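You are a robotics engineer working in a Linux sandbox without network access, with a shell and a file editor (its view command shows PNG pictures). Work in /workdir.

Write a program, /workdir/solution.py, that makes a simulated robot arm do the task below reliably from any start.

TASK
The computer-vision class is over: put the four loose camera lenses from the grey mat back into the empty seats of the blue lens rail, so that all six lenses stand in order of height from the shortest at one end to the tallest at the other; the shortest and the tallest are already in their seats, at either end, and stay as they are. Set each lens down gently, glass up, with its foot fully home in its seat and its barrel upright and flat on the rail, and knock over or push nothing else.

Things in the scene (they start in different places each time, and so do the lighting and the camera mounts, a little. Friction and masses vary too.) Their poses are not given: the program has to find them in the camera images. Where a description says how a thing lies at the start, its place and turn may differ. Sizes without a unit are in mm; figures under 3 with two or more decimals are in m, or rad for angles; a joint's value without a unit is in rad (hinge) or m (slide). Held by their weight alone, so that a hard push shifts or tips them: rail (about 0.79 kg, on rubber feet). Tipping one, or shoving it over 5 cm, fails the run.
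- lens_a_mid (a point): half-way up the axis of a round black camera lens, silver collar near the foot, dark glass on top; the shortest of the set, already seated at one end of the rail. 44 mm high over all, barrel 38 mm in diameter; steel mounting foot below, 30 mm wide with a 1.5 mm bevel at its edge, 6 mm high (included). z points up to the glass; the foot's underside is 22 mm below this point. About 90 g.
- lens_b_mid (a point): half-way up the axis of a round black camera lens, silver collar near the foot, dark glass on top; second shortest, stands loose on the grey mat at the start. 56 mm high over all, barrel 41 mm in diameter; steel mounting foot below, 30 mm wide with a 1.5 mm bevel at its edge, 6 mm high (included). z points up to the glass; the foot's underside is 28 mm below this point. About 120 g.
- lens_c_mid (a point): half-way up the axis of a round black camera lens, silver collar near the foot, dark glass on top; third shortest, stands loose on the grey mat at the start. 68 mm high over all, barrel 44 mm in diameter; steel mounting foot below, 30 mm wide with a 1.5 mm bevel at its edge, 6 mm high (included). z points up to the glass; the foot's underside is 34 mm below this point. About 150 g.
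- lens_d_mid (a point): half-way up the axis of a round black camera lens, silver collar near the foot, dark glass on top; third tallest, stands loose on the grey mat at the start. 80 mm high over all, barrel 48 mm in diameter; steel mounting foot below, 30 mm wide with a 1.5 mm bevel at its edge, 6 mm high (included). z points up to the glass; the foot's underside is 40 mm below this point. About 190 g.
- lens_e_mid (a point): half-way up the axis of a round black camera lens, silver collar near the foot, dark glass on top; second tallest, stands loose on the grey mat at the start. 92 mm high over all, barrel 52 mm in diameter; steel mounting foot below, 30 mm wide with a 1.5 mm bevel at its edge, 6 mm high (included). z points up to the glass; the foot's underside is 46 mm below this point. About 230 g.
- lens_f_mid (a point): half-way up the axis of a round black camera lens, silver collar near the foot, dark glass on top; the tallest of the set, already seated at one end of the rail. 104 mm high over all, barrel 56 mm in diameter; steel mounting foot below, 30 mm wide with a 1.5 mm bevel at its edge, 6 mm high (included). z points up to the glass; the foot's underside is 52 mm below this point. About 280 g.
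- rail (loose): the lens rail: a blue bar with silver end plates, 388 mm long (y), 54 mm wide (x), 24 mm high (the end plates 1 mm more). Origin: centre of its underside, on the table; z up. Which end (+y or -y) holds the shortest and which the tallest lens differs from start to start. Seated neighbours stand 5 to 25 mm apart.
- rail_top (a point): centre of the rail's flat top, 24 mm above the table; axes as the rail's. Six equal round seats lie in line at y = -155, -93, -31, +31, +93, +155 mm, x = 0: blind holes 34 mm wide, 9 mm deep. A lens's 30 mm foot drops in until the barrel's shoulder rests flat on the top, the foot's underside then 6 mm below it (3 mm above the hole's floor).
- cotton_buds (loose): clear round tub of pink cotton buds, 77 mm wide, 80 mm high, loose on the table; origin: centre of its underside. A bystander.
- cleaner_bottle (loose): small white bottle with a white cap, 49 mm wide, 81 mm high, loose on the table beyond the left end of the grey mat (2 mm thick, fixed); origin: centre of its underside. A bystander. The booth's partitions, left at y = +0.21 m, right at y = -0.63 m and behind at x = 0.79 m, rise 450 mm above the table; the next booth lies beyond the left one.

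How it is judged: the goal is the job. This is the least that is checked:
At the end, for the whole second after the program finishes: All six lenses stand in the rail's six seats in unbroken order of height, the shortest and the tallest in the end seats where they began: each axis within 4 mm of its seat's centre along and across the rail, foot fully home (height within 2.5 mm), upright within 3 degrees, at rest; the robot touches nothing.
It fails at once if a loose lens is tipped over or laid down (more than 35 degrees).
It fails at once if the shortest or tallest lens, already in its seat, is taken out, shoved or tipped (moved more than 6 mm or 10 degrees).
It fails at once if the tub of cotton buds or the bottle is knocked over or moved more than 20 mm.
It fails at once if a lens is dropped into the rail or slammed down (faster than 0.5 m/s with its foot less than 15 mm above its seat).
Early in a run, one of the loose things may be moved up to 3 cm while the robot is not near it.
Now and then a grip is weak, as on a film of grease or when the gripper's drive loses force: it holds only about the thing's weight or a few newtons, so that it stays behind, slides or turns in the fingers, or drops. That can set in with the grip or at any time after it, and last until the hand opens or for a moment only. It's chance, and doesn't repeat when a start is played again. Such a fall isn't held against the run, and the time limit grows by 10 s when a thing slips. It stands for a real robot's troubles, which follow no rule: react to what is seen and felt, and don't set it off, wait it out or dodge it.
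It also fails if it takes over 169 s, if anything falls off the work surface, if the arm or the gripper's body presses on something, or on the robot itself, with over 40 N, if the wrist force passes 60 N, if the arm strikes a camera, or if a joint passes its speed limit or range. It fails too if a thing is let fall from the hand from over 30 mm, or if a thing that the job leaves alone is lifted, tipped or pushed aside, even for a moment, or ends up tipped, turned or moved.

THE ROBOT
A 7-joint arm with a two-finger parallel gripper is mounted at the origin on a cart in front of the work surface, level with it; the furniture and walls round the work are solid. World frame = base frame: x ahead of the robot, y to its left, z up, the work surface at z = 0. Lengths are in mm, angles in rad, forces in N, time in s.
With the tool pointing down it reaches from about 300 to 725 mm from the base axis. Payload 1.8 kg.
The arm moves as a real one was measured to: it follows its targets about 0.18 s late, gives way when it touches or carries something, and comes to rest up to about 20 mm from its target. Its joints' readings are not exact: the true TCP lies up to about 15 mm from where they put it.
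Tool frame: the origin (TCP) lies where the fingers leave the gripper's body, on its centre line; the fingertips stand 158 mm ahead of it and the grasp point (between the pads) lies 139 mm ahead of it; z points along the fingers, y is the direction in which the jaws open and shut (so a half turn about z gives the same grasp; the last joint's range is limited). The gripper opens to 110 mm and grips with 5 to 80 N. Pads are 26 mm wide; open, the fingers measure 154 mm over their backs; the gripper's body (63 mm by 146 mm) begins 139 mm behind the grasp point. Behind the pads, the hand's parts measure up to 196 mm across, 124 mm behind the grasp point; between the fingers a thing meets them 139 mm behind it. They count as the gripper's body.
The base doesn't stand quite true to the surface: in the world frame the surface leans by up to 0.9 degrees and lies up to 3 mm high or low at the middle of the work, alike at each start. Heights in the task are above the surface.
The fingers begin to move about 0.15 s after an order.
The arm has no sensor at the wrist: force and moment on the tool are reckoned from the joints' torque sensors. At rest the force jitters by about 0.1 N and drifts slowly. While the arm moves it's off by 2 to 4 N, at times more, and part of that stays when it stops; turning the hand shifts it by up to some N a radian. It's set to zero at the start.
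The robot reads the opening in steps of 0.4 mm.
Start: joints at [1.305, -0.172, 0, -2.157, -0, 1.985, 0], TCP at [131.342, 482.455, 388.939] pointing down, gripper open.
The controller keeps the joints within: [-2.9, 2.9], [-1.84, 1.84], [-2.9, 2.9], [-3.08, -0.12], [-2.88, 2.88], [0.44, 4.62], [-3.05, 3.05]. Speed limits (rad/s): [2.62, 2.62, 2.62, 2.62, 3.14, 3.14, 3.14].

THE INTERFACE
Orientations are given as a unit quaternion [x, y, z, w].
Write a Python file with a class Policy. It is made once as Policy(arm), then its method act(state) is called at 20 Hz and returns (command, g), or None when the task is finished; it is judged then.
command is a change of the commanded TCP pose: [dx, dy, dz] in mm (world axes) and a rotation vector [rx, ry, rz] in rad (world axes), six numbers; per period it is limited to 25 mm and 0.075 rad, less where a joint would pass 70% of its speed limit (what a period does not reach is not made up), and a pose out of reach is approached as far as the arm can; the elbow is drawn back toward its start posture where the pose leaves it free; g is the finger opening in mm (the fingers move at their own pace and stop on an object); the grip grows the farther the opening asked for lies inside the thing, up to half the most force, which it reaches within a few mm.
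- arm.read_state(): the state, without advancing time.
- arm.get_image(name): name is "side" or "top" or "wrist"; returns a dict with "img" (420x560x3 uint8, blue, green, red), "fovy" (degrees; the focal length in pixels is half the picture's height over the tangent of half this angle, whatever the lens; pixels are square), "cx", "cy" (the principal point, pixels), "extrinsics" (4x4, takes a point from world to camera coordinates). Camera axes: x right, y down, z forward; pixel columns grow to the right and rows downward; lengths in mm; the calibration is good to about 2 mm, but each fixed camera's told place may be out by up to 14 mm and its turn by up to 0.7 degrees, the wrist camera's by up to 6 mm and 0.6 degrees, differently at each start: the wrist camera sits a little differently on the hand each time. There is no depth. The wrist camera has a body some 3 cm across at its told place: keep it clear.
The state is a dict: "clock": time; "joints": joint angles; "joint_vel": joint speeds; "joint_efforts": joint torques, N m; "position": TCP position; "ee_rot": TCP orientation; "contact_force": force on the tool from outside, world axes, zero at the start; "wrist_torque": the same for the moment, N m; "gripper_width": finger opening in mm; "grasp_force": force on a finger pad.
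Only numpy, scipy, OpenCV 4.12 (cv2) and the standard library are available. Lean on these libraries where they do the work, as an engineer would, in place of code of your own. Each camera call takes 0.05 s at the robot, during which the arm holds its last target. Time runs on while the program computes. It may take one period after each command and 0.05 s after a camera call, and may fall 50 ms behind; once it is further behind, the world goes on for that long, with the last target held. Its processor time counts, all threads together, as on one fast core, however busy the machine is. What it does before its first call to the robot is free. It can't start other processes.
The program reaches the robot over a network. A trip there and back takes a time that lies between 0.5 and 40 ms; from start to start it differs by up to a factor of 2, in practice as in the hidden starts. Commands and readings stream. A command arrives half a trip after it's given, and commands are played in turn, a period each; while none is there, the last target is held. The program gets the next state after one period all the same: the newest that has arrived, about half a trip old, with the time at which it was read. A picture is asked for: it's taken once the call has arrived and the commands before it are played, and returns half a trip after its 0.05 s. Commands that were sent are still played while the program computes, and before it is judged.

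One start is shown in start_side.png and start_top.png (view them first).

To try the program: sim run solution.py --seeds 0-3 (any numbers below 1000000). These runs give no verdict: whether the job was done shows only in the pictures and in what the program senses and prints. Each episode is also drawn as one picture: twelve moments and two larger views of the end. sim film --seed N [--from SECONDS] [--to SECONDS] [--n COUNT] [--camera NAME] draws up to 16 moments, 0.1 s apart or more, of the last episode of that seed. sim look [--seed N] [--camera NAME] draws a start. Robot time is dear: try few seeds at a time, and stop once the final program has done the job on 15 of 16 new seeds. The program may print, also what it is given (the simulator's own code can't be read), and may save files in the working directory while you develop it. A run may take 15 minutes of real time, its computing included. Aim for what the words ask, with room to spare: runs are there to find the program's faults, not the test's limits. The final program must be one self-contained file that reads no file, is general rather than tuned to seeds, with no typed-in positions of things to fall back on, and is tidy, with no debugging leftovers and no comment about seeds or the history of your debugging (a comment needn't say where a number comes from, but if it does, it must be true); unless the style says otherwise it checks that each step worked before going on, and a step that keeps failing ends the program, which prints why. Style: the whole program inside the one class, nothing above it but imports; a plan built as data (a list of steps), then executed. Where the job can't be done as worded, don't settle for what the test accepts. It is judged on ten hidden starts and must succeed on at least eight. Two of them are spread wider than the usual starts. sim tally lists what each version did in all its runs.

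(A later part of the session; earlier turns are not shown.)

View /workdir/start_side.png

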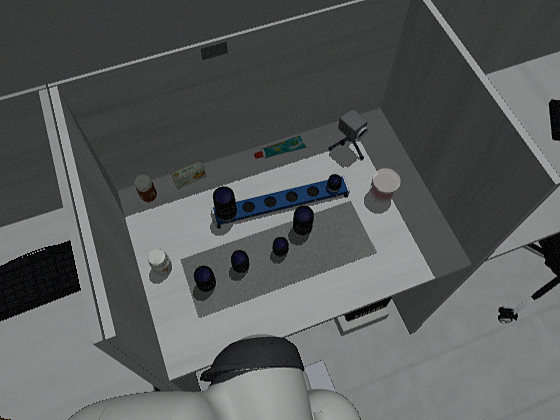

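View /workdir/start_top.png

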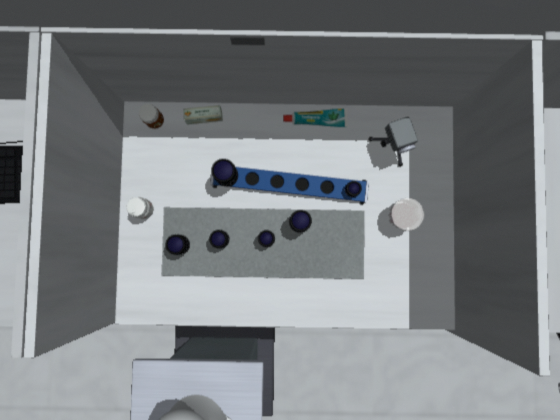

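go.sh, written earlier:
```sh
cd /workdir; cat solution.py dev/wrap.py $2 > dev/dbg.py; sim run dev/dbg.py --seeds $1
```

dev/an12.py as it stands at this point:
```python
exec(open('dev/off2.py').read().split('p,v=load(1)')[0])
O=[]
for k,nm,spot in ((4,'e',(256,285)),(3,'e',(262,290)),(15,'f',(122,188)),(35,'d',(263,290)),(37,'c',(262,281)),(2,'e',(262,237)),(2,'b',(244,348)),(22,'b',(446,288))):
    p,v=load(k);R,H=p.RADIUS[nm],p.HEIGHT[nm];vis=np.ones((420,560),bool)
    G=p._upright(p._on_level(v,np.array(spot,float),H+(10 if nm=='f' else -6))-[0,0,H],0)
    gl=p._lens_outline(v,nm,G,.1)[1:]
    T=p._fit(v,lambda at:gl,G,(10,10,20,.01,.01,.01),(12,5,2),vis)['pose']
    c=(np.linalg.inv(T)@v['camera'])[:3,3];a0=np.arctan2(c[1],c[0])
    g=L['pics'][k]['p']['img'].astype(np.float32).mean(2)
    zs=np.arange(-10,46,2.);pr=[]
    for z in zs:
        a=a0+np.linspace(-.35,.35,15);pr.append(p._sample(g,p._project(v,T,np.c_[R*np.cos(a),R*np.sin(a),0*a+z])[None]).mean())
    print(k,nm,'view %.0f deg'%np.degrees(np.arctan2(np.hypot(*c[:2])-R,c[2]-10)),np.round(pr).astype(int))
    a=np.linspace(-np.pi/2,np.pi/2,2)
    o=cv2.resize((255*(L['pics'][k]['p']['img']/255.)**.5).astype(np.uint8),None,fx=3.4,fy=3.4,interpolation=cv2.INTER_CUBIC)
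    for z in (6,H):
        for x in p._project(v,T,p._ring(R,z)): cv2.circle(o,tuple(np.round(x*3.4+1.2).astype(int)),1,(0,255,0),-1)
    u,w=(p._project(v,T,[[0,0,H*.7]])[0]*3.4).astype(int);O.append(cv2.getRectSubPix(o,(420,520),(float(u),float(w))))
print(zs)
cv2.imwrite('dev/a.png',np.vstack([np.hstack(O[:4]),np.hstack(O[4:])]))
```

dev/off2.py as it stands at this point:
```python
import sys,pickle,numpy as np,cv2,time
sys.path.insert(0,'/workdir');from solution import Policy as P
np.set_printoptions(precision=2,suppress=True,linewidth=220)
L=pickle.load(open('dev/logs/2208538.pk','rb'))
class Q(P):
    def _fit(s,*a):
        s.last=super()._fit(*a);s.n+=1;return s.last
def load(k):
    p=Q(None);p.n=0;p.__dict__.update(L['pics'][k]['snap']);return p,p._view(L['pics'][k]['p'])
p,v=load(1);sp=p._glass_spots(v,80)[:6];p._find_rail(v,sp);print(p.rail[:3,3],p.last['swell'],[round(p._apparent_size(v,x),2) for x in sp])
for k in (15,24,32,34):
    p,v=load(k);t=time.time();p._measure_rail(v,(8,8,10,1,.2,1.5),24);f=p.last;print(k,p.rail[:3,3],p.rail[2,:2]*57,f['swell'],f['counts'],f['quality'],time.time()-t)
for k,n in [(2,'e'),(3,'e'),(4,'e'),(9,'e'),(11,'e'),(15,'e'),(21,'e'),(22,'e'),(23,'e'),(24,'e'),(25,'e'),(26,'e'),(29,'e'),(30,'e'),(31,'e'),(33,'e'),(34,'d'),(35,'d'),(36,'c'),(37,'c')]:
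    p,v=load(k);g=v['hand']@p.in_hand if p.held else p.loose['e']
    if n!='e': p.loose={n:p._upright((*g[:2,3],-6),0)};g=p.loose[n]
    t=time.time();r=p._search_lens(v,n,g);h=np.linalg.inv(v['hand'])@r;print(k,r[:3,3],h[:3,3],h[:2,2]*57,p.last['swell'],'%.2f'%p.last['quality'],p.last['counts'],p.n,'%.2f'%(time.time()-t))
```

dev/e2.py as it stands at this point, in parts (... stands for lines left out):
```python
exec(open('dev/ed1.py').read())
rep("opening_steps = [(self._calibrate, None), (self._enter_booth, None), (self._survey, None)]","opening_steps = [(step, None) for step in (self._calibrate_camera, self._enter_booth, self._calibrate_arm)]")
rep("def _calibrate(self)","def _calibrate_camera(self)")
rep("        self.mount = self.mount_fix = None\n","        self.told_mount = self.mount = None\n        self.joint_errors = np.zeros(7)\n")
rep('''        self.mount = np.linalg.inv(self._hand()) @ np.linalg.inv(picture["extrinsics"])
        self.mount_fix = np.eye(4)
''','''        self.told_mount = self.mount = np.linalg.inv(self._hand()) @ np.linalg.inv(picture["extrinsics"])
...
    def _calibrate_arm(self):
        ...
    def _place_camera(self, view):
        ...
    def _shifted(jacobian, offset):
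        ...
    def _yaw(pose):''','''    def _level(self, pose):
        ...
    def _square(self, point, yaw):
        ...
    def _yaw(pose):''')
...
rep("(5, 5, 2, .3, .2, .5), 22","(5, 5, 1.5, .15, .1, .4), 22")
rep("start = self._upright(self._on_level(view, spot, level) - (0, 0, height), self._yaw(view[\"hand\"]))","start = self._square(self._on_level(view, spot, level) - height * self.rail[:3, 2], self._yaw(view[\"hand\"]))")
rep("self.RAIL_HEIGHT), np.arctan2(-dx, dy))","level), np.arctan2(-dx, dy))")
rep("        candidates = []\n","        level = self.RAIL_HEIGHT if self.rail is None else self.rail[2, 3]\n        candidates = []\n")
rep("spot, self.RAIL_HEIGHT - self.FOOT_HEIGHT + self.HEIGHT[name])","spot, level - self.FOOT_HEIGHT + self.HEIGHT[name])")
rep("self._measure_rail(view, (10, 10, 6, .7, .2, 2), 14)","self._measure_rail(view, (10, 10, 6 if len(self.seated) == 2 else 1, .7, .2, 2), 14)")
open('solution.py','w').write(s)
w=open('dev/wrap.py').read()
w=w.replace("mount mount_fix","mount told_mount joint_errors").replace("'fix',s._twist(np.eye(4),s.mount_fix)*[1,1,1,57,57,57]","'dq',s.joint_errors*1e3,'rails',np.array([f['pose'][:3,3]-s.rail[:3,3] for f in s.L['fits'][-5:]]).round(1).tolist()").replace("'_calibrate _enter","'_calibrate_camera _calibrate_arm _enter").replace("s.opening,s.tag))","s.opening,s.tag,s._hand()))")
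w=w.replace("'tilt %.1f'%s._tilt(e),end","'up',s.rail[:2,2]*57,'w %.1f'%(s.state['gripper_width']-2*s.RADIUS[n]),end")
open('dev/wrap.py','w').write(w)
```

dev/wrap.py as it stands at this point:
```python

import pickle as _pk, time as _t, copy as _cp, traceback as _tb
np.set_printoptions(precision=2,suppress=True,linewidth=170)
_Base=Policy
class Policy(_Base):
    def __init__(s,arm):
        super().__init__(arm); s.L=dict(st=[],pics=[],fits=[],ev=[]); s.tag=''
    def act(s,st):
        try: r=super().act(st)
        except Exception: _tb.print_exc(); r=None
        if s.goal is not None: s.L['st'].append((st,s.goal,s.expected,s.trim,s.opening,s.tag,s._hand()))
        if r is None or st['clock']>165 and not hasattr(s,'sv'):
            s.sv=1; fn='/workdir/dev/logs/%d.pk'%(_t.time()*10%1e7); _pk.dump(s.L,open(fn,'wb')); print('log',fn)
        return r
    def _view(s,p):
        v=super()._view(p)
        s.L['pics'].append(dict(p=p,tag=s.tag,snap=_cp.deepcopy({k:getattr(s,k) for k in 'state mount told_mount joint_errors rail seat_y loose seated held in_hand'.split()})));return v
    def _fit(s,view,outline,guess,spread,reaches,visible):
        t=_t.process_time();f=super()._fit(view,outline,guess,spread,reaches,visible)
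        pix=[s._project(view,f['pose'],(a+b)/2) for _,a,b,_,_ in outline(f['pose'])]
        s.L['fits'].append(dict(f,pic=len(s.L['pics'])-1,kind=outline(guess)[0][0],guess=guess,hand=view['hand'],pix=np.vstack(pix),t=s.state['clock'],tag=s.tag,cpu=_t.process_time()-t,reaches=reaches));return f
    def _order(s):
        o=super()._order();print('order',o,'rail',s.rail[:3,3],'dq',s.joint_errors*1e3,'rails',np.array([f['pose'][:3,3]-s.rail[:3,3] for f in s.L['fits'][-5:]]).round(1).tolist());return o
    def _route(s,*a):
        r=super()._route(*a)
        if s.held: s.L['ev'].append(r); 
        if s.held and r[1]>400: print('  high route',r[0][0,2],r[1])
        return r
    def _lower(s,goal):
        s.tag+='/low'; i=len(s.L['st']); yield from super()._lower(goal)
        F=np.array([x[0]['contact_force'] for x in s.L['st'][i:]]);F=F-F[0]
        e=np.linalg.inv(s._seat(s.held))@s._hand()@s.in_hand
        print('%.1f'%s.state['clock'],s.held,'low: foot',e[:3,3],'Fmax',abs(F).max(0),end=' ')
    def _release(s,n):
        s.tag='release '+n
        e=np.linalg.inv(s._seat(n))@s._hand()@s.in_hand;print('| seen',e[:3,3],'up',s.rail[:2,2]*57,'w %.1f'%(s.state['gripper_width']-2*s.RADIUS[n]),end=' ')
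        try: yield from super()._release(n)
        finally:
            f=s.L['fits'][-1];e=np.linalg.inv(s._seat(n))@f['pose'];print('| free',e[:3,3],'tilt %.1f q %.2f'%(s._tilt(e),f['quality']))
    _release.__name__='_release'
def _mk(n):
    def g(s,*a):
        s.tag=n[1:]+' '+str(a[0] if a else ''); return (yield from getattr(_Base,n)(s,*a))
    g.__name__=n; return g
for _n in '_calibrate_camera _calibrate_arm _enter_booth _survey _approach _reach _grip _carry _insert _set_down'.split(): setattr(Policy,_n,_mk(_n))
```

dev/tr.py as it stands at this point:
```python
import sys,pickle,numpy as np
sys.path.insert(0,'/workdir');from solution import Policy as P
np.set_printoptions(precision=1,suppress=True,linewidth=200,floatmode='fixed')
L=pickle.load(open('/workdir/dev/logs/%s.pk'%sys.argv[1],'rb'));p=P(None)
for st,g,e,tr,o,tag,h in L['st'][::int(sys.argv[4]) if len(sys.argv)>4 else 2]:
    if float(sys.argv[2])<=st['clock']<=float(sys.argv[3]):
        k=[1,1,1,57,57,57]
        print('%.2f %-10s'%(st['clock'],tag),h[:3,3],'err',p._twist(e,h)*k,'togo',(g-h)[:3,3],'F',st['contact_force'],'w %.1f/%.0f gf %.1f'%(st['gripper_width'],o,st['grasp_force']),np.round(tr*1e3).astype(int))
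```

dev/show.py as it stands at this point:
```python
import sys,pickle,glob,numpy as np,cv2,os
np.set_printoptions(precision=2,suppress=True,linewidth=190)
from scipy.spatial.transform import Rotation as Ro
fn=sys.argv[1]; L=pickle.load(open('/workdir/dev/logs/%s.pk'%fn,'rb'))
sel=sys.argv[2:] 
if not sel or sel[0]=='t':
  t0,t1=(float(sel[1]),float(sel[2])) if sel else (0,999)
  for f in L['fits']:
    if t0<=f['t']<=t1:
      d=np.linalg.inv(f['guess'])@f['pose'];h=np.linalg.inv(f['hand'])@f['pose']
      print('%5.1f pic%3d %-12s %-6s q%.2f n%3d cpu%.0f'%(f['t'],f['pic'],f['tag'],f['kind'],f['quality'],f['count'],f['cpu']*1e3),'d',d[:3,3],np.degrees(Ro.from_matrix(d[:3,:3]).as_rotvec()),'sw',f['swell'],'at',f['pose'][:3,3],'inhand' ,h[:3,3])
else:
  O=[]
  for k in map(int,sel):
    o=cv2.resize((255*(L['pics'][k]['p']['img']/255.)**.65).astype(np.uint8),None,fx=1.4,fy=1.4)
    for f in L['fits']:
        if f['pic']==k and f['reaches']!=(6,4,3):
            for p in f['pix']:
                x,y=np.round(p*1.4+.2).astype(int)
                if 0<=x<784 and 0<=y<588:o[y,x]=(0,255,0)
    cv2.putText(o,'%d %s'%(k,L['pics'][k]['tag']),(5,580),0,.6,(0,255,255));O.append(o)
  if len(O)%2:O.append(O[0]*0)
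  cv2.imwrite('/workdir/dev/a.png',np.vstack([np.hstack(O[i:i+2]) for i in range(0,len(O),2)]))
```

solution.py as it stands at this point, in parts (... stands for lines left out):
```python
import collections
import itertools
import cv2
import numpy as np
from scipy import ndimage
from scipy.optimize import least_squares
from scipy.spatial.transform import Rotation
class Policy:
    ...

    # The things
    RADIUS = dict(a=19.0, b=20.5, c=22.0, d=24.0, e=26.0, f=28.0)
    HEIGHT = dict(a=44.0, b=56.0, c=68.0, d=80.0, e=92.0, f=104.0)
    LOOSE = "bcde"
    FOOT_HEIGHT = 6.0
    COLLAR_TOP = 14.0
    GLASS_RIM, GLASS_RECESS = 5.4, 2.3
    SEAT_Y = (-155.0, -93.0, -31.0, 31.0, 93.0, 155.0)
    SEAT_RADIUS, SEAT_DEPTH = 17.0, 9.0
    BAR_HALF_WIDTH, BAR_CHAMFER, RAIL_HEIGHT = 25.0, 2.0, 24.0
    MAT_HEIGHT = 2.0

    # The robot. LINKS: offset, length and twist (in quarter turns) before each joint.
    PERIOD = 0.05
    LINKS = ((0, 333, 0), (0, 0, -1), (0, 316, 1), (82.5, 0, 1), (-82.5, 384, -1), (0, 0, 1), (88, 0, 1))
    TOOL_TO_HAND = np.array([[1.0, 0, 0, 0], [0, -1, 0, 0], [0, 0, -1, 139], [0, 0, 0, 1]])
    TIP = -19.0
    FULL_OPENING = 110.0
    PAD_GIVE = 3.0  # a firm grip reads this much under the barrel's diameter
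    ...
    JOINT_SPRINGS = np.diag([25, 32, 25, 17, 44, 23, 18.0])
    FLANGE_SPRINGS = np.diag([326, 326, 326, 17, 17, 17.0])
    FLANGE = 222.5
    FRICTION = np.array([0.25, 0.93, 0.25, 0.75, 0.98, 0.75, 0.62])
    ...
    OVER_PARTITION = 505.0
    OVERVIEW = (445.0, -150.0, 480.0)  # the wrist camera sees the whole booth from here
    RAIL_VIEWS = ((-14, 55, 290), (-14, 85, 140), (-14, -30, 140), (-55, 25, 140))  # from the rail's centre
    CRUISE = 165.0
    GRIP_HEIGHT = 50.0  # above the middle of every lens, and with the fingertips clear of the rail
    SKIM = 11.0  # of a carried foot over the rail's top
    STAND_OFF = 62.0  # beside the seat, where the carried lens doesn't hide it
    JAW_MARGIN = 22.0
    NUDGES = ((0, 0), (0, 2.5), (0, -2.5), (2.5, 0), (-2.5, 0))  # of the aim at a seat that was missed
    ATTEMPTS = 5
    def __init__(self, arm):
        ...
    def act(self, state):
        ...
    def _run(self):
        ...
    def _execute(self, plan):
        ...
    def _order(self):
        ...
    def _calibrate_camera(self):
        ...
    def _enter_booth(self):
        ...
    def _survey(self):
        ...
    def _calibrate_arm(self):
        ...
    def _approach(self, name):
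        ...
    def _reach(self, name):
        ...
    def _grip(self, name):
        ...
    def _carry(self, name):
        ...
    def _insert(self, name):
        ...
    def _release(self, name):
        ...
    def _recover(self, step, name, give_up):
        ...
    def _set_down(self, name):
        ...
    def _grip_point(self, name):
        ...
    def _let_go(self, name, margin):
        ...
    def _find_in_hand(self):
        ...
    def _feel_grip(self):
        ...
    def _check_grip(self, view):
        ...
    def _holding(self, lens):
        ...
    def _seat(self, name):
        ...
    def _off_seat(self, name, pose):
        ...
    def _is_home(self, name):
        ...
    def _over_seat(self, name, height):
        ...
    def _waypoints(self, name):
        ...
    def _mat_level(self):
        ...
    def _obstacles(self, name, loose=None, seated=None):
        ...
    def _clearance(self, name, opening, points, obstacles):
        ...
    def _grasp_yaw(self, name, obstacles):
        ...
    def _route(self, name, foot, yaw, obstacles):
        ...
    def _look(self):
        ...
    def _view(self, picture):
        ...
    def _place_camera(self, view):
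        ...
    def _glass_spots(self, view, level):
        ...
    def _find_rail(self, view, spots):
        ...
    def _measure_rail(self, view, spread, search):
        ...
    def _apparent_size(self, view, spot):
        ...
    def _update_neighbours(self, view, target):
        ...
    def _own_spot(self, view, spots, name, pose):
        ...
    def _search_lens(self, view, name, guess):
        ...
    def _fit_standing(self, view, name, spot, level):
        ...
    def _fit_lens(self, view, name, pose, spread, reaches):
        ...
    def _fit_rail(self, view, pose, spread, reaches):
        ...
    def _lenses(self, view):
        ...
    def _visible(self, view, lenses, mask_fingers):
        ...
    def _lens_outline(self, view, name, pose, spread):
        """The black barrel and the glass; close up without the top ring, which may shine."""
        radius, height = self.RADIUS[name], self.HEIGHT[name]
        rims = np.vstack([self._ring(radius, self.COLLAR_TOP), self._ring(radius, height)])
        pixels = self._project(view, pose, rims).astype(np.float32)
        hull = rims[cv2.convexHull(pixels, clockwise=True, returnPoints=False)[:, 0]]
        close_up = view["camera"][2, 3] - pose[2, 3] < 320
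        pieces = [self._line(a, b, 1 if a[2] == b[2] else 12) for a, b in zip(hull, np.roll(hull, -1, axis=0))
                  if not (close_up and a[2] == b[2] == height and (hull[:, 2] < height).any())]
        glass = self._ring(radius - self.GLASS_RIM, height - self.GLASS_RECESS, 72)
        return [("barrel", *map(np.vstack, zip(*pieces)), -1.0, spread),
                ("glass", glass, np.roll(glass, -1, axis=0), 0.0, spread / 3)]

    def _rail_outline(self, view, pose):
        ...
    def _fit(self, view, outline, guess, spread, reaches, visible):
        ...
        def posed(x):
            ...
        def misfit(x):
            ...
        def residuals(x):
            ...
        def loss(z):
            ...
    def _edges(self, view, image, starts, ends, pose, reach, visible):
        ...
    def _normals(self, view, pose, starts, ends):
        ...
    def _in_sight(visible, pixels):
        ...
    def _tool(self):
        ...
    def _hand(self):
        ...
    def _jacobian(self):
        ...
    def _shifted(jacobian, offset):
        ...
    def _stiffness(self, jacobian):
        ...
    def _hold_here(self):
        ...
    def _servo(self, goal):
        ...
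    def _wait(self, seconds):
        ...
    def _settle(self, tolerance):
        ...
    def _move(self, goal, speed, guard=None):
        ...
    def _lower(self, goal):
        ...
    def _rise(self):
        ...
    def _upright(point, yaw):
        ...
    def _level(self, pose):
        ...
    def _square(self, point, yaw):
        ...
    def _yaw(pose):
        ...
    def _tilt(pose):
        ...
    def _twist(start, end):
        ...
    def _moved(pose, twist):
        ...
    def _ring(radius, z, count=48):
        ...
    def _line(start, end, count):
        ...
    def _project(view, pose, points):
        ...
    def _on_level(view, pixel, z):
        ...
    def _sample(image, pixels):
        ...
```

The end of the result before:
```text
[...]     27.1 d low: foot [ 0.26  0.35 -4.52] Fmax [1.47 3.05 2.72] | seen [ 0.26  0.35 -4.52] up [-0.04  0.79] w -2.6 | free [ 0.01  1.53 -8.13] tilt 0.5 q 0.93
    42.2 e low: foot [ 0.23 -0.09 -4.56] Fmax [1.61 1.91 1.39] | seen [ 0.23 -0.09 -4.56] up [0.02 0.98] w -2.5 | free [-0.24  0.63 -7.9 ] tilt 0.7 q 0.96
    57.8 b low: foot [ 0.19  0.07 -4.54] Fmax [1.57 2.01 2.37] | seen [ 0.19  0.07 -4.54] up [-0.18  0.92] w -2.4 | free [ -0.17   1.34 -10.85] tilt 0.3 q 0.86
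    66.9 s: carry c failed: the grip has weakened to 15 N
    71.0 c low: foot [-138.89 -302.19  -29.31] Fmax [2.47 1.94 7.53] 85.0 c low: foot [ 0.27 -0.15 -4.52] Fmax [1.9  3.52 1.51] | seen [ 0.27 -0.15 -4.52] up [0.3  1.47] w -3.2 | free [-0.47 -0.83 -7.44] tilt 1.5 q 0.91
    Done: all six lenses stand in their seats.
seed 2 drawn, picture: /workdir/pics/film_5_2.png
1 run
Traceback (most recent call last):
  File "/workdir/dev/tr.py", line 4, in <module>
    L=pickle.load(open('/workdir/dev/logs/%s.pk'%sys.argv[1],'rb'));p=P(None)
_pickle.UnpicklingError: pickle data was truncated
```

```bash
cd /workdir; ls -la dev/logs; rm dev/logs/$(sh dev/last).pk; cat > dev/an13.py <<'E'
exec(open('dev/off2.py').read().split('p,v=load(1)')[0])
def load(k):
    p=Q(None);p.n=0;sn=L['pics'][k]['snap'];p.__dict__.update(sn);p.told_mount=sn['mount']@np.linalg.inv(sn['mount_fix']);return p,p._view(L['pics'][k]['p'])
for rim in (5.4,6.2,6.8):
  Q.GLASS_RIM=rim;Z=[]
  for k,nm,spot in ((2,'e',(262,237)),(3,'e',(262,290)),(34,'d',(262,225)),(35,'d',(263,290)),(36,'c',(268,205)),(37,'c',(262,281)),(4,'c',(267,130)),(15,'f',(122,188)),(22,'b',(446,288))):
    p,v=load(k);R,H=p.RADIUS[nm],p.HEIGHT[nm];vis=np.ones((420,560),bool)
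    sp=p._glass_spots(v,H);spot=sp[np.linalg.norm(sp-spot,axis=1).argmin()]
    G=p._upright(p._on_level(v,spot,H+(16 if nm=='f' else -2))-[0,0,H],0)
    gl=p._lens_outline(v,nm,G,.01)[1:]
    T=p._fit(v,lambda at:gl,G,(10,10,20,.01,.01,.01),(12,5,2),vis)['pose'];Z.append(T[2,3])
    if rim!=6.2: continue
    T=T@p._upright((0,0,H),0)@p._moved(np.eye(4),[0,0,0,-.033,0,0])@p._upright((0,0,-H),0)
    c=(np.linalg.inv(T)@v['camera'])[:3,3];a0=np.arctan2(c[1],c[0]);da=np.arccos(min(1,R/np.hypot(*c[:2])))
    g=cv2.GaussianBlur(L['pics'][k]['p']['img'].astype(np.float32).mean(2),(0,0),.8);rs=np.arange(-4,4,.1);out=[]
    def edge(a,z):
        pr=p._sample(g,p._project(v,T,np.c_[(R+rs)*np.cos(a),(R+rs)*np.sin(a),0*rs+z])[None])[0];return rs[np.convolve(np.gradient(pr),np.ones(9),'same').argmax()]
    print(k,nm,'top',np.median([edge(a0+np.pi+a,H) for a in np.linspace(-1.5,1.5,21)]).round(2),'bottom(z14)',np.median([edge(a0+a,14) for a in np.linspace(-.5,.5,11)]).round(2),'sides',np.array([(edge(a0+da,z)+edge(a0-da,z))/2 for z in np.arange(14,H,6)]).round(1))
  print(rim,np.round(Z,1))
E
python3 dev/an13.py
```

```text
total 94532
drwxr-xr-x 2 agent agent     4096 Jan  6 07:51 .
drwxr-xr-x 3 agent agent     4096 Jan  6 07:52 ..
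-rw-r--r-- 1 agent agent 29682076 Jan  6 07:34 2208538.pk
-rw-r--r-- 1 agent agent 67108864 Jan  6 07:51 2219123.pk
5.4 [-11.8  -8.8 -17.6 -11.7 -13.7  -9.7  -9.5   9.4 -16.6]
2 e top -1.1 bottom(z14) -1.3 sides [-0.3 -0.1 -0.1 -0.2 -0.1 -0.1  0.   0.5  0.2  0.2  0.1  0.1 -0.1]
3 e top -0.7 bottom(z14) -1.5 sides [-0.4 -0.   0.1  0.  -0.1 -0.1  0.3  0.3  0.3  0.3 -0.1 -0.5 -0.4]
34 d top -1.1 bottom(z14) -1.6 sides [-0.5  0.2 -0.1 -0.1  0.1  0.3  0.4  0.4  0.5  0.3  0.5]
35 d top -0.9 bottom(z14) -1.6 sides [-0.3  0.1  0.3  0.1  0.2  0.3  0.5  0.6  0.4  0.  -0.2]
36 c top -1.2 bottom(z14) -1.0 sides [-0.3  0.2  0.  -0.1 -0.1  0.3  0.1  0.1 -0.2]
37 c top -0.8 bottom(z14) -0.9 sides [ 0.   0.3  0.4  0.2  0.3  0.4  0.4  0.3 -0.2]
4 c top -1.0 bottom(z14) 2.5 sides [ 2.2  1.8  1.6  1.2  0.8  0.5  0.2 -0.1 -0.5]
15 f top -1.0 bottom(z14) 0.1 sides [ 2.   0.1  0.4  0.1 -0.5  0.   0.2  0.4  0.5  0.5  0.3  0.2 -0.3 -0.4 -0.3]
22 b top -1.3 bottom(z14) -0.3 sides [-0.5  0.5  0.3 -0.1 -0.4 -0.6 -0.4]
6.2 [-0.8 -2.  -4.9 -4.2  1.  -1.3 -0.2 15.6 -3.9]
6.8 [ 7.5  3.1  4.8  1.5 12.1  5.1  6.7 20.1  5.7]
```

```bash
cd /workdir; cat > dev/e3.py <<'E'
exec(open('dev/ed1.py').read())
rep("GLASS_RIM, GLASS_RECESS = 5.4, 2.3","END_TAPER = 1.0  # the barrel's radius is this much less at its ends\n    GLASS_RIM, GLASS_RECESS = 6.15, 2.3")
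rep("rims = np.vstack([self._ring(radius, self.COLLAR_TOP), self._ring(radius, height)])","""rims = np.vstack([self._ring(radius - self.END_TAPER, self.COLLAR_TOP), self._ring(radius, 0.6 * height),
                          self._ring(radius - self.END_TAPER, height)])""")
rep("else 12) for a, b","else 7) for a, b")
rep('''zip(*pieces)), -1.0, spread)''','''zip(*pieces)), -0.7, spread)''')
open('solution.py','w').write(s)
w=open('dev/wrap.py').read()
w=w.replace("_pk.dump(s.L,open(fn,'wb'));","s.save(fn);").replace("    def _view(s,p):","""    def save(s,fn):
        I=[x['p']['img'] for x in s.L['pics']]
        for k in range(0,len(I),60): np.save(fn.replace('logs','imgs')[:-3]+'_%d.npy'%(k//60),np.array(I[k:k+60]))
        _pk.dump(dict(s.L,pics=[dict(x,p=dict(x['p'],img=None)) for x in s.L['pics']]),open(fn,'wb'))
    def _view(s,p):""")
open('dev/wrap.py','w').write(w)
E
python3 dev/e3.py; mkdir -p dev/imgs; df -h . | tail -1
cat > dev/ld.py <<'E'
import sys,pickle,numpy as np,cv2,time,glob
sys.path.insert(0,'/workdir');from solution import Policy as P
from scipy.spatial.transform import Rotation as Ro
np.set_printoptions(precision=2,suppress=True,linewidth=220)
def log(n):
    L=pickle.load(open('/workdir/dev/logs/%s.pk'%n,'rb'))
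    for k,x in enumerate(L['pics']):
        if k%60==0: I=np.load('/workdir/dev/imgs/%s_%d.npy'%(n,k//60),mmap_mode='r')
        x['p']['img']=I[k%60]
    return L
class Q(P):
    n=0
    def _fit(s,*a):
        s.last=super()._fit(*a);s.n+=1;return s.last
def load(L,k,**kw):
    import copy
    p=Q(None);p.__dict__.update(copy.deepcopy(L['pics'][k]['snap']));p.__dict__.update(kw);return p,p._view(L['pics'][k]['p'])
E
sed -i "s#L=pickle.load(open('/workdir/dev/logs/%s.pk'%fn,'rb'))#from ld import log; L=log(fn)#" dev/show.py
bash dev/go.sh 11-12;  python3 dev/tr.py $(sh dev/last) 14 34 4 | cut -c1-150
```

```text
/dev/vda        252G  2.3G   79G   3% /
seed 11: ran (94.01 s, 1.06 s of it while the program computed)
  peaks (forces smoothed over 0.04 s; joint_speed as a share of its limit): {'wrist_N': 5.99, 'joint_speed': 0.41}
  printed:
    order ['d', 'c', 'b', 'e'] rail [ 632.04 -183.32   22.1 ] dq [-0.04 -1.96 -2.94 -2.25 14.25 -4.77 -5.53] rails [[-4.5, -1.9, 0.8], [0.1, -0.0, 2.4], [0.0, 0.1, 1.3], [-0.0, 0.2, -1.2], [-0.1, -0.3, -0.1]]
    26.4 d low: foot [ 0.06 -0.33 -0.4 ] Fmax [1.99 4.   7.33] | seen [ 0.06 -0.33 -0.4 ] up [-0.11  0.48] w -2.6 | free [-0.65  0.21 -0.6 ] tilt 0.3 q 0.94
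    42.1 c low: foot [-0.01 -0.16 -0.43] Fmax [2.82 1.53 5.98] | seen [-0.01 -0.16 -0.43] up [-0.14  0.85] w -2.4 | free [-0.89  0.38 -0.07] tilt 0.2 q 0.86
    58.4 b low: foot [ 0.1   0.34 -0.57] Fmax [2.   2.91 7.65] | seen [ 0.1   0.34 -0.57] up [-0.3   0.52] w -2.8 | free [-0.28  1.08 -0.7 ] tilt 0.3 q 0.95
      high route 77.29148056775618 792.1309507862213
    69.4 s: carry e failed: the grip has weakened to 14 N
    74.3 e low: foot [-190.28  101.95  -16.86] Fmax [1.42 1.51 8.6 ]   high route 77.39846587126908 792.1244125453235
    83.3 s: insert e failed: the lens slipped in the fingers
    91.0 e low: foot [ 0.06  0.22 -0.6 ] Fmax [1.9  1.43 6.55] | seen [ 0.06  0.22 -0.6 ] up [-0.3   0.36] w -3.2 | free [-0.05  0.09 -0.47] tilt 0.7 q 0.97
    Done: all six lenses stand in their seats.
    log /workdir/dev/logs/2223547.pk
seed 12: ran (83.36 s, 1.14 s of it while the program computed)
  peaks (forces smoothed over 0.04 s; joint_speed as a share of its limit): {'wrist_N': 5.45, 'joint_speed': 0.4}
  printed:
    order ['c', 'e', 'd', 'b'] rail [611.83 -40.47  21.18] dq [-0.11 -0.51 -3.06 -2.6  15.25 -6.52 -7.82] rails [[-3.4, -1.4, -0.5], [0.1, -0.1, 2.8], [-0.1, 0.1, 1.2], [0.1, 0.0, -1.2], [-0.0, -0.0, -0.0]]
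    25.2 c low: foot [-0.   -0.22 -0.45] Fmax [3.11 3.26 7.12] | seen [-0.   -0.22 -0.45] up [-0.1   0.53] w -2.4 | free [-0.75  0.54 -0.86] tilt 0.4 q 0.88
    39.2 e low: foot [ 0.11  0.26 -1.39] Fmax [2.53 1.35 6.25] | seen [ 0.11  0.26 -1.39] up [-0.14  0.48] w -2.5 | free [-0.37 -0.21 -1.35] tilt 0.8 q 1.00
    48.5 s: carry d failed: the grip has weakened to 20 N
    52.0 d low: foot [-70.69   2.54 -18.22] Fmax [3.39 2.96 8.36] 61.3 d low: foot [ 0.09 -0.11 -1.4 ] Fmax [2.15 3.27 6.51] | seen [ 0.09 -0.11 -1.4 ] up [-0.13  0.6 ] w -2.6 | free [-1.09 -0.43 -0.76] tilt 0.4 q 1.00
    80.3 b low: foot [ 0.18  0.41 -1.05] Fmax [3.45 1.33 5.01] | seen [ 0.18  0.41 -1.05] up [-0.1   0.98] w -4.0 | free [-0.76  0.94 -0.48] tilt 0.7 q 0.92
    Done: all six lenses stand in their seats.
    log /workdir/dev/logs/2222346.pk
seed 11 drawn, picture: /workdir/pics/film_7_11.png
seed 12 drawn, picture: /workdir/pics/film_7_12.png
2 run
14.01 reach d    [ 395.5 -233.7  165.7] err [ 0.5  3.6  0.6 -0.0 -0.1  0.2] togo [ 0.7 -4.0 -4.4] F [-0.6  4.4 -0.8] w 90.0/71 gf 0.0 [ -4 -13   4 -10
14.21 reach d    [ 396.6 -238.3  163.0] err [ 0.8 -0.7  1.0 -0.2 -0.3 -0.0] togo [ -0.5   0.6 -17.4] F [-0.1  4.3  2.2] w 71.1/71 gf 0.0 [ -4 -11   5 
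14.41 reach d    [ 398.3 -236.5  150.3] err [ 2.2  1.2  0.7 -0.1 -0.4  0.0] togo [ -2.1  -1.2 -29.1] F [-0.2  3.1  2.3] w 70.7/71 gf 0.0 [ -5 -10   4 
14.61 reach d    [ 396.4 -237.5  126.9] err [ 0.3  0.2 -1.3 -0.1 -0.2 -0.1] togo [ -0.3  -0.2 -33.4] F [0.2 5.7 1.3] w 70.7/71 gf 0.0 [ -4 -10   4  -6
14.81 reach d    [ 396.8 -237.9  100.7] err [ 0.7 -0.2 -1.6 -0.2 -0.3 -0.1] togo [ -0.7   0.2 -31.7] F [-0.4  4.0  1.9] w 70.7/71 gf 0.0 [ -5 -10   4 
15.01 reach d    [ 396.5 -236.8   75.1] err [ 0.4  0.9 -2.3 -0.1 -0.1 -0.1] togo [ -0.4  -0.9 -21.9] F [-0.3  3.4  0.6] w 70.7/71 gf 0.0 [ -5 -12   3 
15.21 grip d     [ 395.8 -238.6   57.4] err [-0.4 -0.9 -2.2 -0.1  0.0 -0.1] togo [ 0.4  0.9 -7.9] F [-0.1  4.1  0.9] w 70.7/71 gf 0.0 [ -5 -15   4  -2
15.41 grip d     [ 396.2 -237.0   51.5] err [ 0.1  0.7 -0.5 -0.0  0.2 -0.0] togo [-0.2 -0.8 -2.5] F [0.2 4.3 1.9] w 70.7/71 gf 0.0 [ -5 -17   3  -3  1
15.68 grip d     [ 396.7 -239.4   52.2] err [ 0.7 -1.6  2.8 -0.1 -0.1  0.0] togo [-0.8  1.5 -3.8] F [1.3 4.1 1.3] w 70.7/71 gf 0.0 [ -5 -14   4  -5  1
15.88 grip d     [ 396.2 -236.0   49.5] err [ 0.3  1.9  0.9 -0.0  0.0  0.2] togo [-0.3 -1.9 -1.2] F [1.6 2.5 2.2] w 70.7/71 gf 0.0 [ -6 -12   2  -3  1
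16.07 grip d     [ 395.6 -238.9   49.9] err [-0.3 -1.0  1.5 -0.0 -0.0 -0.2] togo [ 0.2  1.0 -1.5] F [0.6 3.5 0.9] w 70.7/71 gf 0.0 [ -5 -11   3  -3  1
16.27 grip d     [ 395.9 -238.6   49.2] err [ 0.0 -0.7  0.8 -0.0 -0.0 -0.0] togo [-0.1  0.7 -0.8] F [1.1 3.8 0.2] w 70.7/71 gf 0.0 [ -5 -11   3  -4  1
16.48 grip d     [ 396.9 -236.7   48.6] err [ 1.0  1.2  0.2 -0.0  0.0  0.3] togo [-1.0 -1.2 -0.2] F [ 1.4  4.0 -0.2] w 70.7/71 gf 0.0 [ -6 -11   2  -4
16.68 grip d     [ 395.0 -239.8   48.6] err [-0.9 -1.9  0.2 -0.0  0.0 -0.2] togo [ 0.9  1.9 -0.2] F [0.5 3.2 0.5] w 70.7/71 gf 0.0 [ -4 -11   4  -5  1
16.88 grip d     [ 396.9 -236.5   48.6] err [1.1 1.4 0.2 0.0 0.0 0.2] togo [-1.1 -1.4 -0.2] F [-0.1  5.0  0.0] w 70.7/71 gf 0.0 [ -6 -11   2  -5  15  
17.07 grip d     [ 395.5 -238.4   48.3] err [-0.4 -0.5 -0.0  0.0  0.0 -0.2] togo [0.4 0.5 0.0] F [-0.8  4.4  0.4] w 70.7/36 gf 0.0 [ -5 -11   3  -5  1
17.27 grip d     [ 395.3 -238.6   48.3] err [-0.5 -0.7 -0.1  0.0  0.0 -0.2] togo [0.5 0.7 0.1] F [-1.3  2.8 -0.3] w 65.8/36 gf 0.0 [ -5 -11   3  -5  1
17.48 grip d     [ 396.2 -237.1   48.3] err [ 0.4  0.8 -0.1  0.0  0.0  0.0] togo [-0.4 -0.8  0.1] F [ 0.0  3.0 -1.4] w 45.4/36 gf 40.0 [ -6 -11   3  -
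17.68 grip d     [ 395.4 -238.4   48.3] err [-0.4 -0.5 -0.1  0.0  0.0 -0.1] togo [0.4 0.5 0.1] F [ 2.2  3.1 -1.0] w 45.4/36 gf 40.0 [ -5 -11   3  -5  
17.94 carry d    [ 395.9 -237.7   48.3] err [ 0.0  0.2 -0.2  0.0  0.0  0.0] togo [-0.0 -0.3  3.0] F [ 1.6  3.1 -0.7] w 45.4/36 gf 40.0 [ -5 -11   3  -
18.20 carry d    [ 395.5 -238.0   49.5] err [-0.3 -0.0 -2.9  0.0  0.1 -0.0] togo [ 0.4 -0.2 13.0] F [ 1.6  2.6 -3.4] w 45.4/36 gf 40.0 [ -5 -14   3  -
18.40 carry d    [ 395.9 -239.1   57.5] err [-0.0 -0.9 -2.7  0.0  0.2 -0.1] togo [ 0.1  0.6 18.1] F [ 0.1  3.2 -1.9] w 45.4/36 gf 40.0 [ -5 -17   4  -
18.67 carry d    [ 396.3 -239.2   74.1] err [ 0.3 -0.7  1.0 -0.1 -0.0 -0.0] togo [-0.3  0.5  9.0] F [ 1.3  4.2 -1.9] w 45.4/36 gf 40.0 [ -5 -15   4  -
18.93 carry d    [ 395.6 -238.7   81.5] err [-0.4 -0.1  0.2 -0.0  0.0 -0.0] togo [1.1 0.4 2.0] F [ 0.1  5.2 -0.5] w 45.4/36 gf 40.0 [ -4 -14   4  -6  
19.13 carry d    [ 396.8 -237.4   82.1] err [ 0.2  0.8 -0.8 -0.0 -0.1  0.1] togo [5.3 2.5 1.4] F [-0.5  3.6 -0.9] w 45.4/36 gf 40.0 [ -5 -14   4  -4  
19.40 carry d    [ 401.5 -234.0   83.5] err [ 0.1  1.4  0.1 -0.0 -0.1  0.2] togo [11.2  5.5 -0.0] F [ 0.3  4.4 -1.0] w 45.4/36 gf 40.0 [ -5 -12   3  -
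19.66 carry d    [ 411.2 -228.9   83.4] err [-0.6  0.1 -0.1 -0.0 -0.0  0.1] togo [16.6  9.6  0.1] F [ 0.0  3.9 -1.2] w 45.4/36 gf 40.0 [ -5 -11   4  -
19.93 carry d    [ 427.5 -219.1   83.7] err [-0.2  0.2  0.2 -0.0 -0.0  0.0] togo [18.9 11.2 -0.2] F [ 1.2  2.4 -0.2] w 45.4/36 gf 40.0 [ -5 -11   4   
20.19 carry d    [ 446.5 -207.1   83.9] err [ 0.3  0.9  0.4  0.0 -0.0 -0.1] togo [20.9 12.1 -0.4] F [ 0.1  3.4 -0.8] w 45.4/36 gf 40.0 [-5 -9  4  2 15
20.39 carry d    [ 462.5 -197.2   83.7] err [-0.1  0.8  0.3  0.1 -0.0  0.1] togo [27.1 15.8 -0.3] F [-0.8  2.4 -1.0] w 45.4/36 gf 40.0 [-5 -9  4  2 14
20.66 carry d    [ 486.0 -182.5   83.8] err [ 0.6  1.5  0.4  0.1 -0.0  0.1] togo [25.7 14.6 -0.4] F [-1.4  3.7 -0.6] w 45.4/36 gf 40.0 [-5 -8  3  2 14
20.92 carry d    [ 508.7 -169.0   83.9] err [0.1 0.7 0.5 0.0 0.0 0.1] togo [23.5 13.7 -0.5] F [-0.5  4.0 -1.2] w 45.4/36 gf 40.0 [-5 -8  3  3 13 -8 -7
21.18 carry d    [ 531.1 -155.4   83.7] err [0.3 0.8 0.3 0.0 0.0 0.0] togo [18.9 11.0 -0.3] F [2.5 4.6 0.3] w 45.4/36 gf 40.0 [-5 -8  3  2 13 -7 -7]
21.45 carry d    [ 549.3 -144.9   83.5] err [ 0.4  0.3  0.1  0.0  0.1 -0.1] togo [14.7  9.0 -0.1] F [ 1.1  3.1 -0.2] w 45.4/36 gf 40.0 [-5 -8  3  2 13
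21.65 carry d    [ 560.8 -137.7   83.4] err [0.4 0.4 0.0 0.1 0.0 0.0] togo [12.5  7.5 -0.0] F [-0.6  5.2 -1.7] w 45.4/36 gf 40.0 [-5 -8  3  1 12 -6 -6
21.92 carry d    [ 571.7 -131.2   83.2] err [ 0.5  0.3 -0.3  0.1  0.0  0.1] togo [5.8 3.5 0.3] F [-0.2  4.2 -0.8] w 45.4/36 gf 40.0 [ -5 -10   2   0  
22.18 carry d    [ 576.8 -127.9   83.2] err [ 0.5  0.4 -0.2  0.1  0.0  0.1] togo [0.8 0.4 0.2] F [ 0.6  3.1 -0.6] w 45.4/36 gf 40.0 [ -5 -11   2  -2  
22.44 insert d   [ 576.9 -128.3   83.1] err [-0.6 -0.6 -0.3  0.1  0.0  0.0] togo [2.4 0.0 0.3] F [ 1.9  3.4 -0.6] w 45.4/36 gf 40.0 [ -4 -11   2  -1  
22.71 insert d   [ 579.3 -129.0   83.9] err [-0.6 -0.5  0.5 -0.0  0.0  0.0] togo [ 6.9 -2.0 -0.6] F [ 1.4  4.3 -0.6] w 45.4/36 gf 40.0 [-4 -9  2  1 10
22.91 insert d   [ 583.9 -131.7   84.1] err [-1.0 -1.2  0.8 -0.0 -0.0 -0.1] togo [13.3 -3.8 -0.9] F [ 1.4  2.6 -0.5] w 45.4/36 gf 40.0 [-3 -8  3  3 10
23.18 insert d   [ 594.8 -136.4   83.7] err [-0.5 -1.6  0.4 -0.0 -0.0 -0.2] togo [15.3 -4.5 -0.6] F [ 1.0  2.5 -0.5] w 45.4/36 gf 40.0 [-3 -7  3  3 10
23.43 insert d   [ 608.2 -141.5   83.8] err [-0.3 -1.3  0.7 -0.1 -0.0 -0.1] togo [14.2 -4.4 -0.9] F [ 1.0  4.5 -0.8] w 45.4/36 gf 40.0 [-3 -6  3  4 10
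23.70 insert d   [ 621.4 -147.0   83.2] err [-0.0 -1.4  0.2 -0.1  0.0 -0.1] togo [10.2 -2.7 -0.3] F [ 0.9  4.5 -0.8] w 45.4/36 gf 40.0 [-3 -6  4  3 11
23.97 insert d   [ 631.2 -150.4   82.8] err [ 0.6 -1.1 -0.1 -0.1  0.0 -0.1] togo [ 4.7 -1.1  0.0] F [ 0.6  3.6 -1.9] w 45.4/36 gf 40.0 [-3 -7  5  2 12
24.17 insert d   [ 635.4 -151.8   82.8] err [ 0.9 -0.9 -0.0 -0.1 -0.0 -0.1] togo [0.6 0.2 0.0] F [ 0.5  4.0 -0.8] w 45.4/36 gf 40.0 [-3 -9  5  0 13 -5
24.43 insert d/low [ 635.8 -151.0   82.5] err [-0.0  0.4 -0.1  0.1 -0.0 -0.0] togo [ 0.3 -0.5 -1.5] F [-0.1  4.4 -0.4] w 45.4/36 gf 40.0 [-3 -9  5  1 
24.63 insert d/low [ 635.1 -151.7   81.4] err [-0.9 -0.2 -0.1 -0.1  0.1 -0.0] togo [ 0.9  0.1 -2.7] F [-0.6  3.7 -0.4] w 45.4/36 gf 40.0 [-3 -8  5  1 
24.83 insert d/low [ 635.1 -151.2   78.6] err [-0.9  0.3 -0.8 -0.0  0.2  0.1] togo [ 0.9 -0.3 -2.3] F [-0.3  2.5 -1.4] w 45.4/36 gf 40.0 [-4 -9  5  1 
25.03 insert d/low [ 635.7 -151.1   76.7] err [-0.4  0.5 -0.4  0.1  0.1 -0.1] togo [ 0.4 -0.5 -2.8] F [ 1.3  3.1 -2.2] w 45.4/36 gf 40.0 [-4 -9  5  1 
25.23 insert d/low [ 636.1 -152.3   74.7] err [-0.0 -0.7  0.1 -0.1  0.1 -0.0] togo [ 0.0  0.7 -3.2] F [ 1.1  2.0 -1.9] w 45.4/36 gf 40.0 [ -4 -10   6 
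25.43 insert d/low [ 636.3 -151.9   72.0] err [ 0.2 -0.3 -0.3 -0.1  0.1  0.1] togo [-0.2  0.2 -2.9] F [ 0.9  1.1 -1.7] w 45.4/36 gf 40.0 [ -4 -11   6 
25.63 insert d/low [ 636.4 -151.2   69.8] err [ 0.3  0.4 -0.2  0.0  0.0  0.0] togo [-0.3 -0.5 -3.0] F [0.6 1.8 0.4] w 45.4/36 gf 40.0 [ -4 -11   5  -3
25.83 insert d/low [ 636.3 -152.0   67.8] err [ 0.2 -0.3  0.2 -0.0  0.0 -0.1] togo [-0.2  0.3 -3.4] F [0.9 2.4 1.1] w 45.4/36 gf 40.0 [ -5 -11   6  -3
26.03 insert d/low [ 636.1 -152.0   65.4] err [ 0.0 -0.3  0.2 -0.1  0.0 -0.1] togo [ 0.0  0.3 -3.4] F [-0.7  2.0  4.5] w 45.4/36 gf 40.0 [ -5 -11   6 
26.23 insert d/low [ 636.1 -151.9   65.4] err [0.0 0.0 0.0 0.0 0.0 0.0] togo [0.0 0.0 0.0] F [-1.1  1.6  5.2] w 45.4/36 gf 40.0 [ -5 -11   6  -3  15  
26.49 release d  [ 636.1 -152.0   65.4] err [ 0.0 -0.0  0.0  0.0 -0.0 -0.0] togo [-0.0  0.0 -0.0] F [-1.3  1.8  4.9] w 45.4/70 gf 40.0 [ -4 -11   6  -
26.69 release d  [ 636.2 -151.8   65.4] err [ 0.1  0.1  0.0  0.0 -0.0 -0.0] togo [-0.1 -0.1 -0.0] F [0.1 1.8 2.2] w 62.4/70 gf 0.0 [ -4 -11   6  -3  1
26.89 release d  [ 636.2 -151.4   65.4] err [ 0.1  0.5  0.0  0.0 -0.0  0.0] togo [-0.1 -0.5  0.6] F [0.5 2.0 2.0] w 69.9/70 gf 0.0 [ -5 -11   6  -3  1
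27.16 release d  [ 636.7 -152.3   66.0] err [ 0.6 -0.4 -0.4 -0.0 -0.1 -0.0] togo [-0.6  0.4 14.0] F [0.3 2.6 0.9] w 69.9/70 gf 0.0 [ -5 -12   6  -3  1
27.36 release d  [ 638.6 -151.7   75.3] err [ 2.5  0.3 -1.5  0.2 -0.1 -0.1] togo [-2.5 -0.3 32.1] F [ 1.4  4.6 -0.4] w 69.9/70 gf 0.0 [ -4 -15   5  -6
27.56 release d  [ 638.9 -152.0  101.2] err [ 2.8 -0.0  1.5  0.2 -0.1 -0.0] togo [-2.8  0.0 36.5] F [ 0.2  2.9 -1.3] w 69.9/70 gf 0.0 [ -4 -17   5  -9
27.76 release d  [ 637.6 -151.7  133.4] err [ 1.5  0.2  5.4  0.1 -0.2  0.0] togo [-1.5 -0.2 26.0] F [-0.8  4.3  0.1] w 69.9/70 gf 0.0 [ -3 -14   5 -12
27.96 approach c [ 636.6 -151.4  156.2] err [ 0.5  0.5  5.0  0.1 -0.2  0.0] togo [-1.1 -1.2  8.7] F [-0.0  3.4  1.3] w 69.9/110 gf 0.0 [ -3 -10   4 -1
28.16 approach c [ 636.7 -151.8  163.2] err [ 1.4  1.1  1.6  0.0 -0.3  0.1] togo [-15.1 -17.1   1.7] F [0.8 4.7 2.2] w 74.8/110 gf 0.0 [ -4 -10   4 -1
28.36 approach c [ 627.8 -163.4  160.2] err [ 3.0  1.9 -3.9 -0.1  0.3  0.3] togo [-35.5 -40.0   4.7] F [1.7 6.6 1.1] w 109.2/110 gf 0.0 [ -6 -12   3 -
28.56 approach c [ 603.7 -198.2  161.6] err [ 3.4 -4.2 -3.1 -0.0  0.1  0.3] togo [-49.5 -49.8   3.2] F [ 1.3  5.8 -0.3] w 110.0/110 gf 0.0 [ -5 -14   
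28.76 approach c [ 565.6 -242.0  163.1] err [-0.1 -7.6 -1.7 -0.0  0.1  0.2] togo [-49.5 -50.6   1.8] F [0.8 5.1 1.9] w 110.0/110 gf 0.0 [ -3 -16   5 -
28.96 approach c [ 526.6 -284.3  163.4] err [-2.2 -6.4 -1.4 -0.0  0.1  0.2] togo [-39.8 -42.8   1.5] F [0.0 2.2 1.5] w 110.0/110 gf 0.0 [  0 -17   6 -
29.16 approach c [ 493.9 -319.9  163.9] err [-3.7 -5.5 -0.9  0.0 -0.1  0.1] togo [-21.0 -23.5   0.9] F [-2.4  4.3  0.9] w 110.0/110 gf 0.0 [  3 -16   
29.36 approach c [ 477.6 -336.7  164.0] err [-1.7 -0.9 -0.8  0.0 -0.1  0.1] togo [-5.4 -7.4  0.8] F [-1.0  3.6  2.0] w 110.0/110 gf 0.0 [  4 -14   9 -
29.56 approach c [ 476.7 -338.1  164.1] err [ 2.7  4.0 -0.7  0.0 -0.1 -0.2] togo [-4.4 -6.0  0.7] F [-0.1  3.0  2.0] w 110.0/110 gf 0.0 [  1 -14   7 -
29.76 approach c [ 474.8 -340.8  164.1] err [ 2.1  2.8 -0.7  0.0 -0.1 -0.0] togo [-2.5 -3.3  0.7] F [0.1 3.6 1.1] w 110.0/110 gf 0.0 [  0 -14   6 -12 
29.96 reach c    [ 473.7 -342.4  164.2] err [ 1.3  1.6 -0.7  0.0 -0.1  0.0] togo [-1.0 -2.8  0.7] F [-0.0  4.0  1.1] w 110.0/67 gf 0.0 [ -1 -15   5 -1
30.23 reach c    [ 474.0 -343.4  164.5] err [ 1.3  1.8 -0.4 -0.1  0.0  0.3] togo [-0.9 -3.0 -3.3] F [-0.5  4.3  0.7] w 105.1/67 gf 0.0 [ -2 -15   4 -1
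30.43 reach c    [ 473.9 -345.4  163.0] err [ 0.8  0.7  1.2 -0.1 -0.1  0.1] togo [ -0.7  -1.0 -17.4] F [0.6 4.2 2.1] w 68.0/67 gf 0.0 [ -2 -13   4 -11
30.62 reach c    [ 473.4 -345.7  151.1] err [ 0.2  0.6  1.6 -0.2 -0.2  0.1] togo [ -0.2  -0.7 -29.7] F [1.9 3.6 3.0] w 66.9/67 gf 0.0 [ -3 -10   4  -9
30.82 reach c    [ 473.2 -345.4  127.1] err [ 0.1  1.0 -1.3 -0.1 -0.0  0.1] togo [ -0.1  -1.0 -33.1] F [0.6 3.7 2.6] w 66.9/67 gf 0.0 [ -3 -10   4  -7
31.02 reach c    [ 473.2 -346.0  100.5] err [ 0.1  0.4 -2.3 -0.1 -0.0 -0.0] togo [ -0.1  -0.4 -30.6] F [0.9 3.1 0.9] w 66.9/67 gf 0.0 [ -4 -11   4  -5
31.23 reach c    [ 472.9 -345.8   76.1] err [-0.2  0.6 -2.2 -0.1  0.0 -0.1] togo [  0.2  -0.6 -21.8] F [0.6 3.2 0.1] w 66.9/67 gf 0.0 [ -4 -12   4  -3
31.43 grip c     [ 472.8 -346.1   58.4] err [-0.4  0.3 -2.1 -0.1  0.1 -0.1] togo [ 0.4 -0.3 -7.8] F [-0.1  4.0 -0.3] w 66.9/67 gf 0.0 [ -5 -14   4  -2
31.62 grip c     [ 472.7 -346.0   52.7] err [-0.5  0.4 -0.3  0.0  0.1 -0.1] togo [ 0.4 -0.3 -2.4] F [1.2 3.4 0.7] w 66.9/67 gf 0.0 [ -5 -15   4  -3  1
31.89 grip c     [ 473.6 -347.2   52.9] err [ 0.6 -0.8  2.2 -0.0 -0.0  0.0] togo [-0.6  0.8 -3.0] F [1.3 3.4 2.1] w 66.9/67 gf 0.0 [ -5 -14   4  -5  1
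32.09 grip c     [ 472.2 -346.8   51.0] err [-0.8 -0.5  0.8 -0.0  0.1  0.0] togo [ 0.8  0.5 -1.0] F [0.9 3.3 0.9] w 66.9/67 gf 0.0 [ -5 -13   5  -4  1
32.29 grip c     [ 473.6 -345.6   51.0] err [ 0.7  0.7  1.1  0.0 -0.0  0.1] togo [-0.7 -0.7 -1.1] F [0.4 3.3 1.4] w 66.9/32 gf 0.0 [ -5 -12   4  -4  1
32.49 grip c     [ 473.7 -346.1   51.1] err [ 0.7  0.2  1.2 -0.0 -0.1  0.0] togo [-0.7 -0.2 -1.2] F [0.1 2.7 0.8] w 47.2/32 gf 0.0 [ -5 -11   4  -4  1
32.69 grip c     [ 473.6 -346.2   51.1] err [ 0.7  0.1  1.2 -0.0 -0.1  0.0] togo [-0.7 -0.1 -1.2] F [0.4 3.3 1.7] w 41.6/32 gf 40.0 [ -6 -10   4  -5  
32.89 grip c     [ 473.6 -346.3   51.1] err [ 0.6  0.1  1.2 -0.0 -0.1 -0.0] togo [-0.6 -0.1 -1.2] F [0.3 3.6 1.9] w 41.6/32 gf 40.0 [-6 -9  3 -5 13 -4
33.22 carry c    [ 473.5 -346.3   51.1] err [ 0.5  0.0  0.9  0.0 -0.1 -0.0] togo [-0.4 -0.1  4.0] F [0.1 3.7 2.5] w 41.6/32 gf 40.0 [-5 -9  3 -5 13 -4
33.48 carry c    [ 472.2 -346.7   52.1] err [-1.0 -0.2 -3.9 -0.0  0.2  0.1] togo [ 1.3  0.1 15.4] F [ 1.0  3.8 -1.5] w 41.6/32 gf 40.0 [ -6 -11   3  -
33.75 carry c    [ 473.9 -347.2   66.3] err [ 0.3 -0.6 -1.2  0.1  0.1  0.1] togo [ 0.0  0.4 13.7] F [-0.8  3.5 -1.0] w 41.6/32 gf 40.0 [ -5 -14   3  -
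33.95 carry c    [ 474.3 -346.6   78.3] err [ 0.4  0.1  1.3  0.0 -0.1  0.1] togo [-0.2 -0.2  6.8] F [0.8 2.8 0.7] w 41.6/32 gf 40.0 [ -5 -12   3  -6
```

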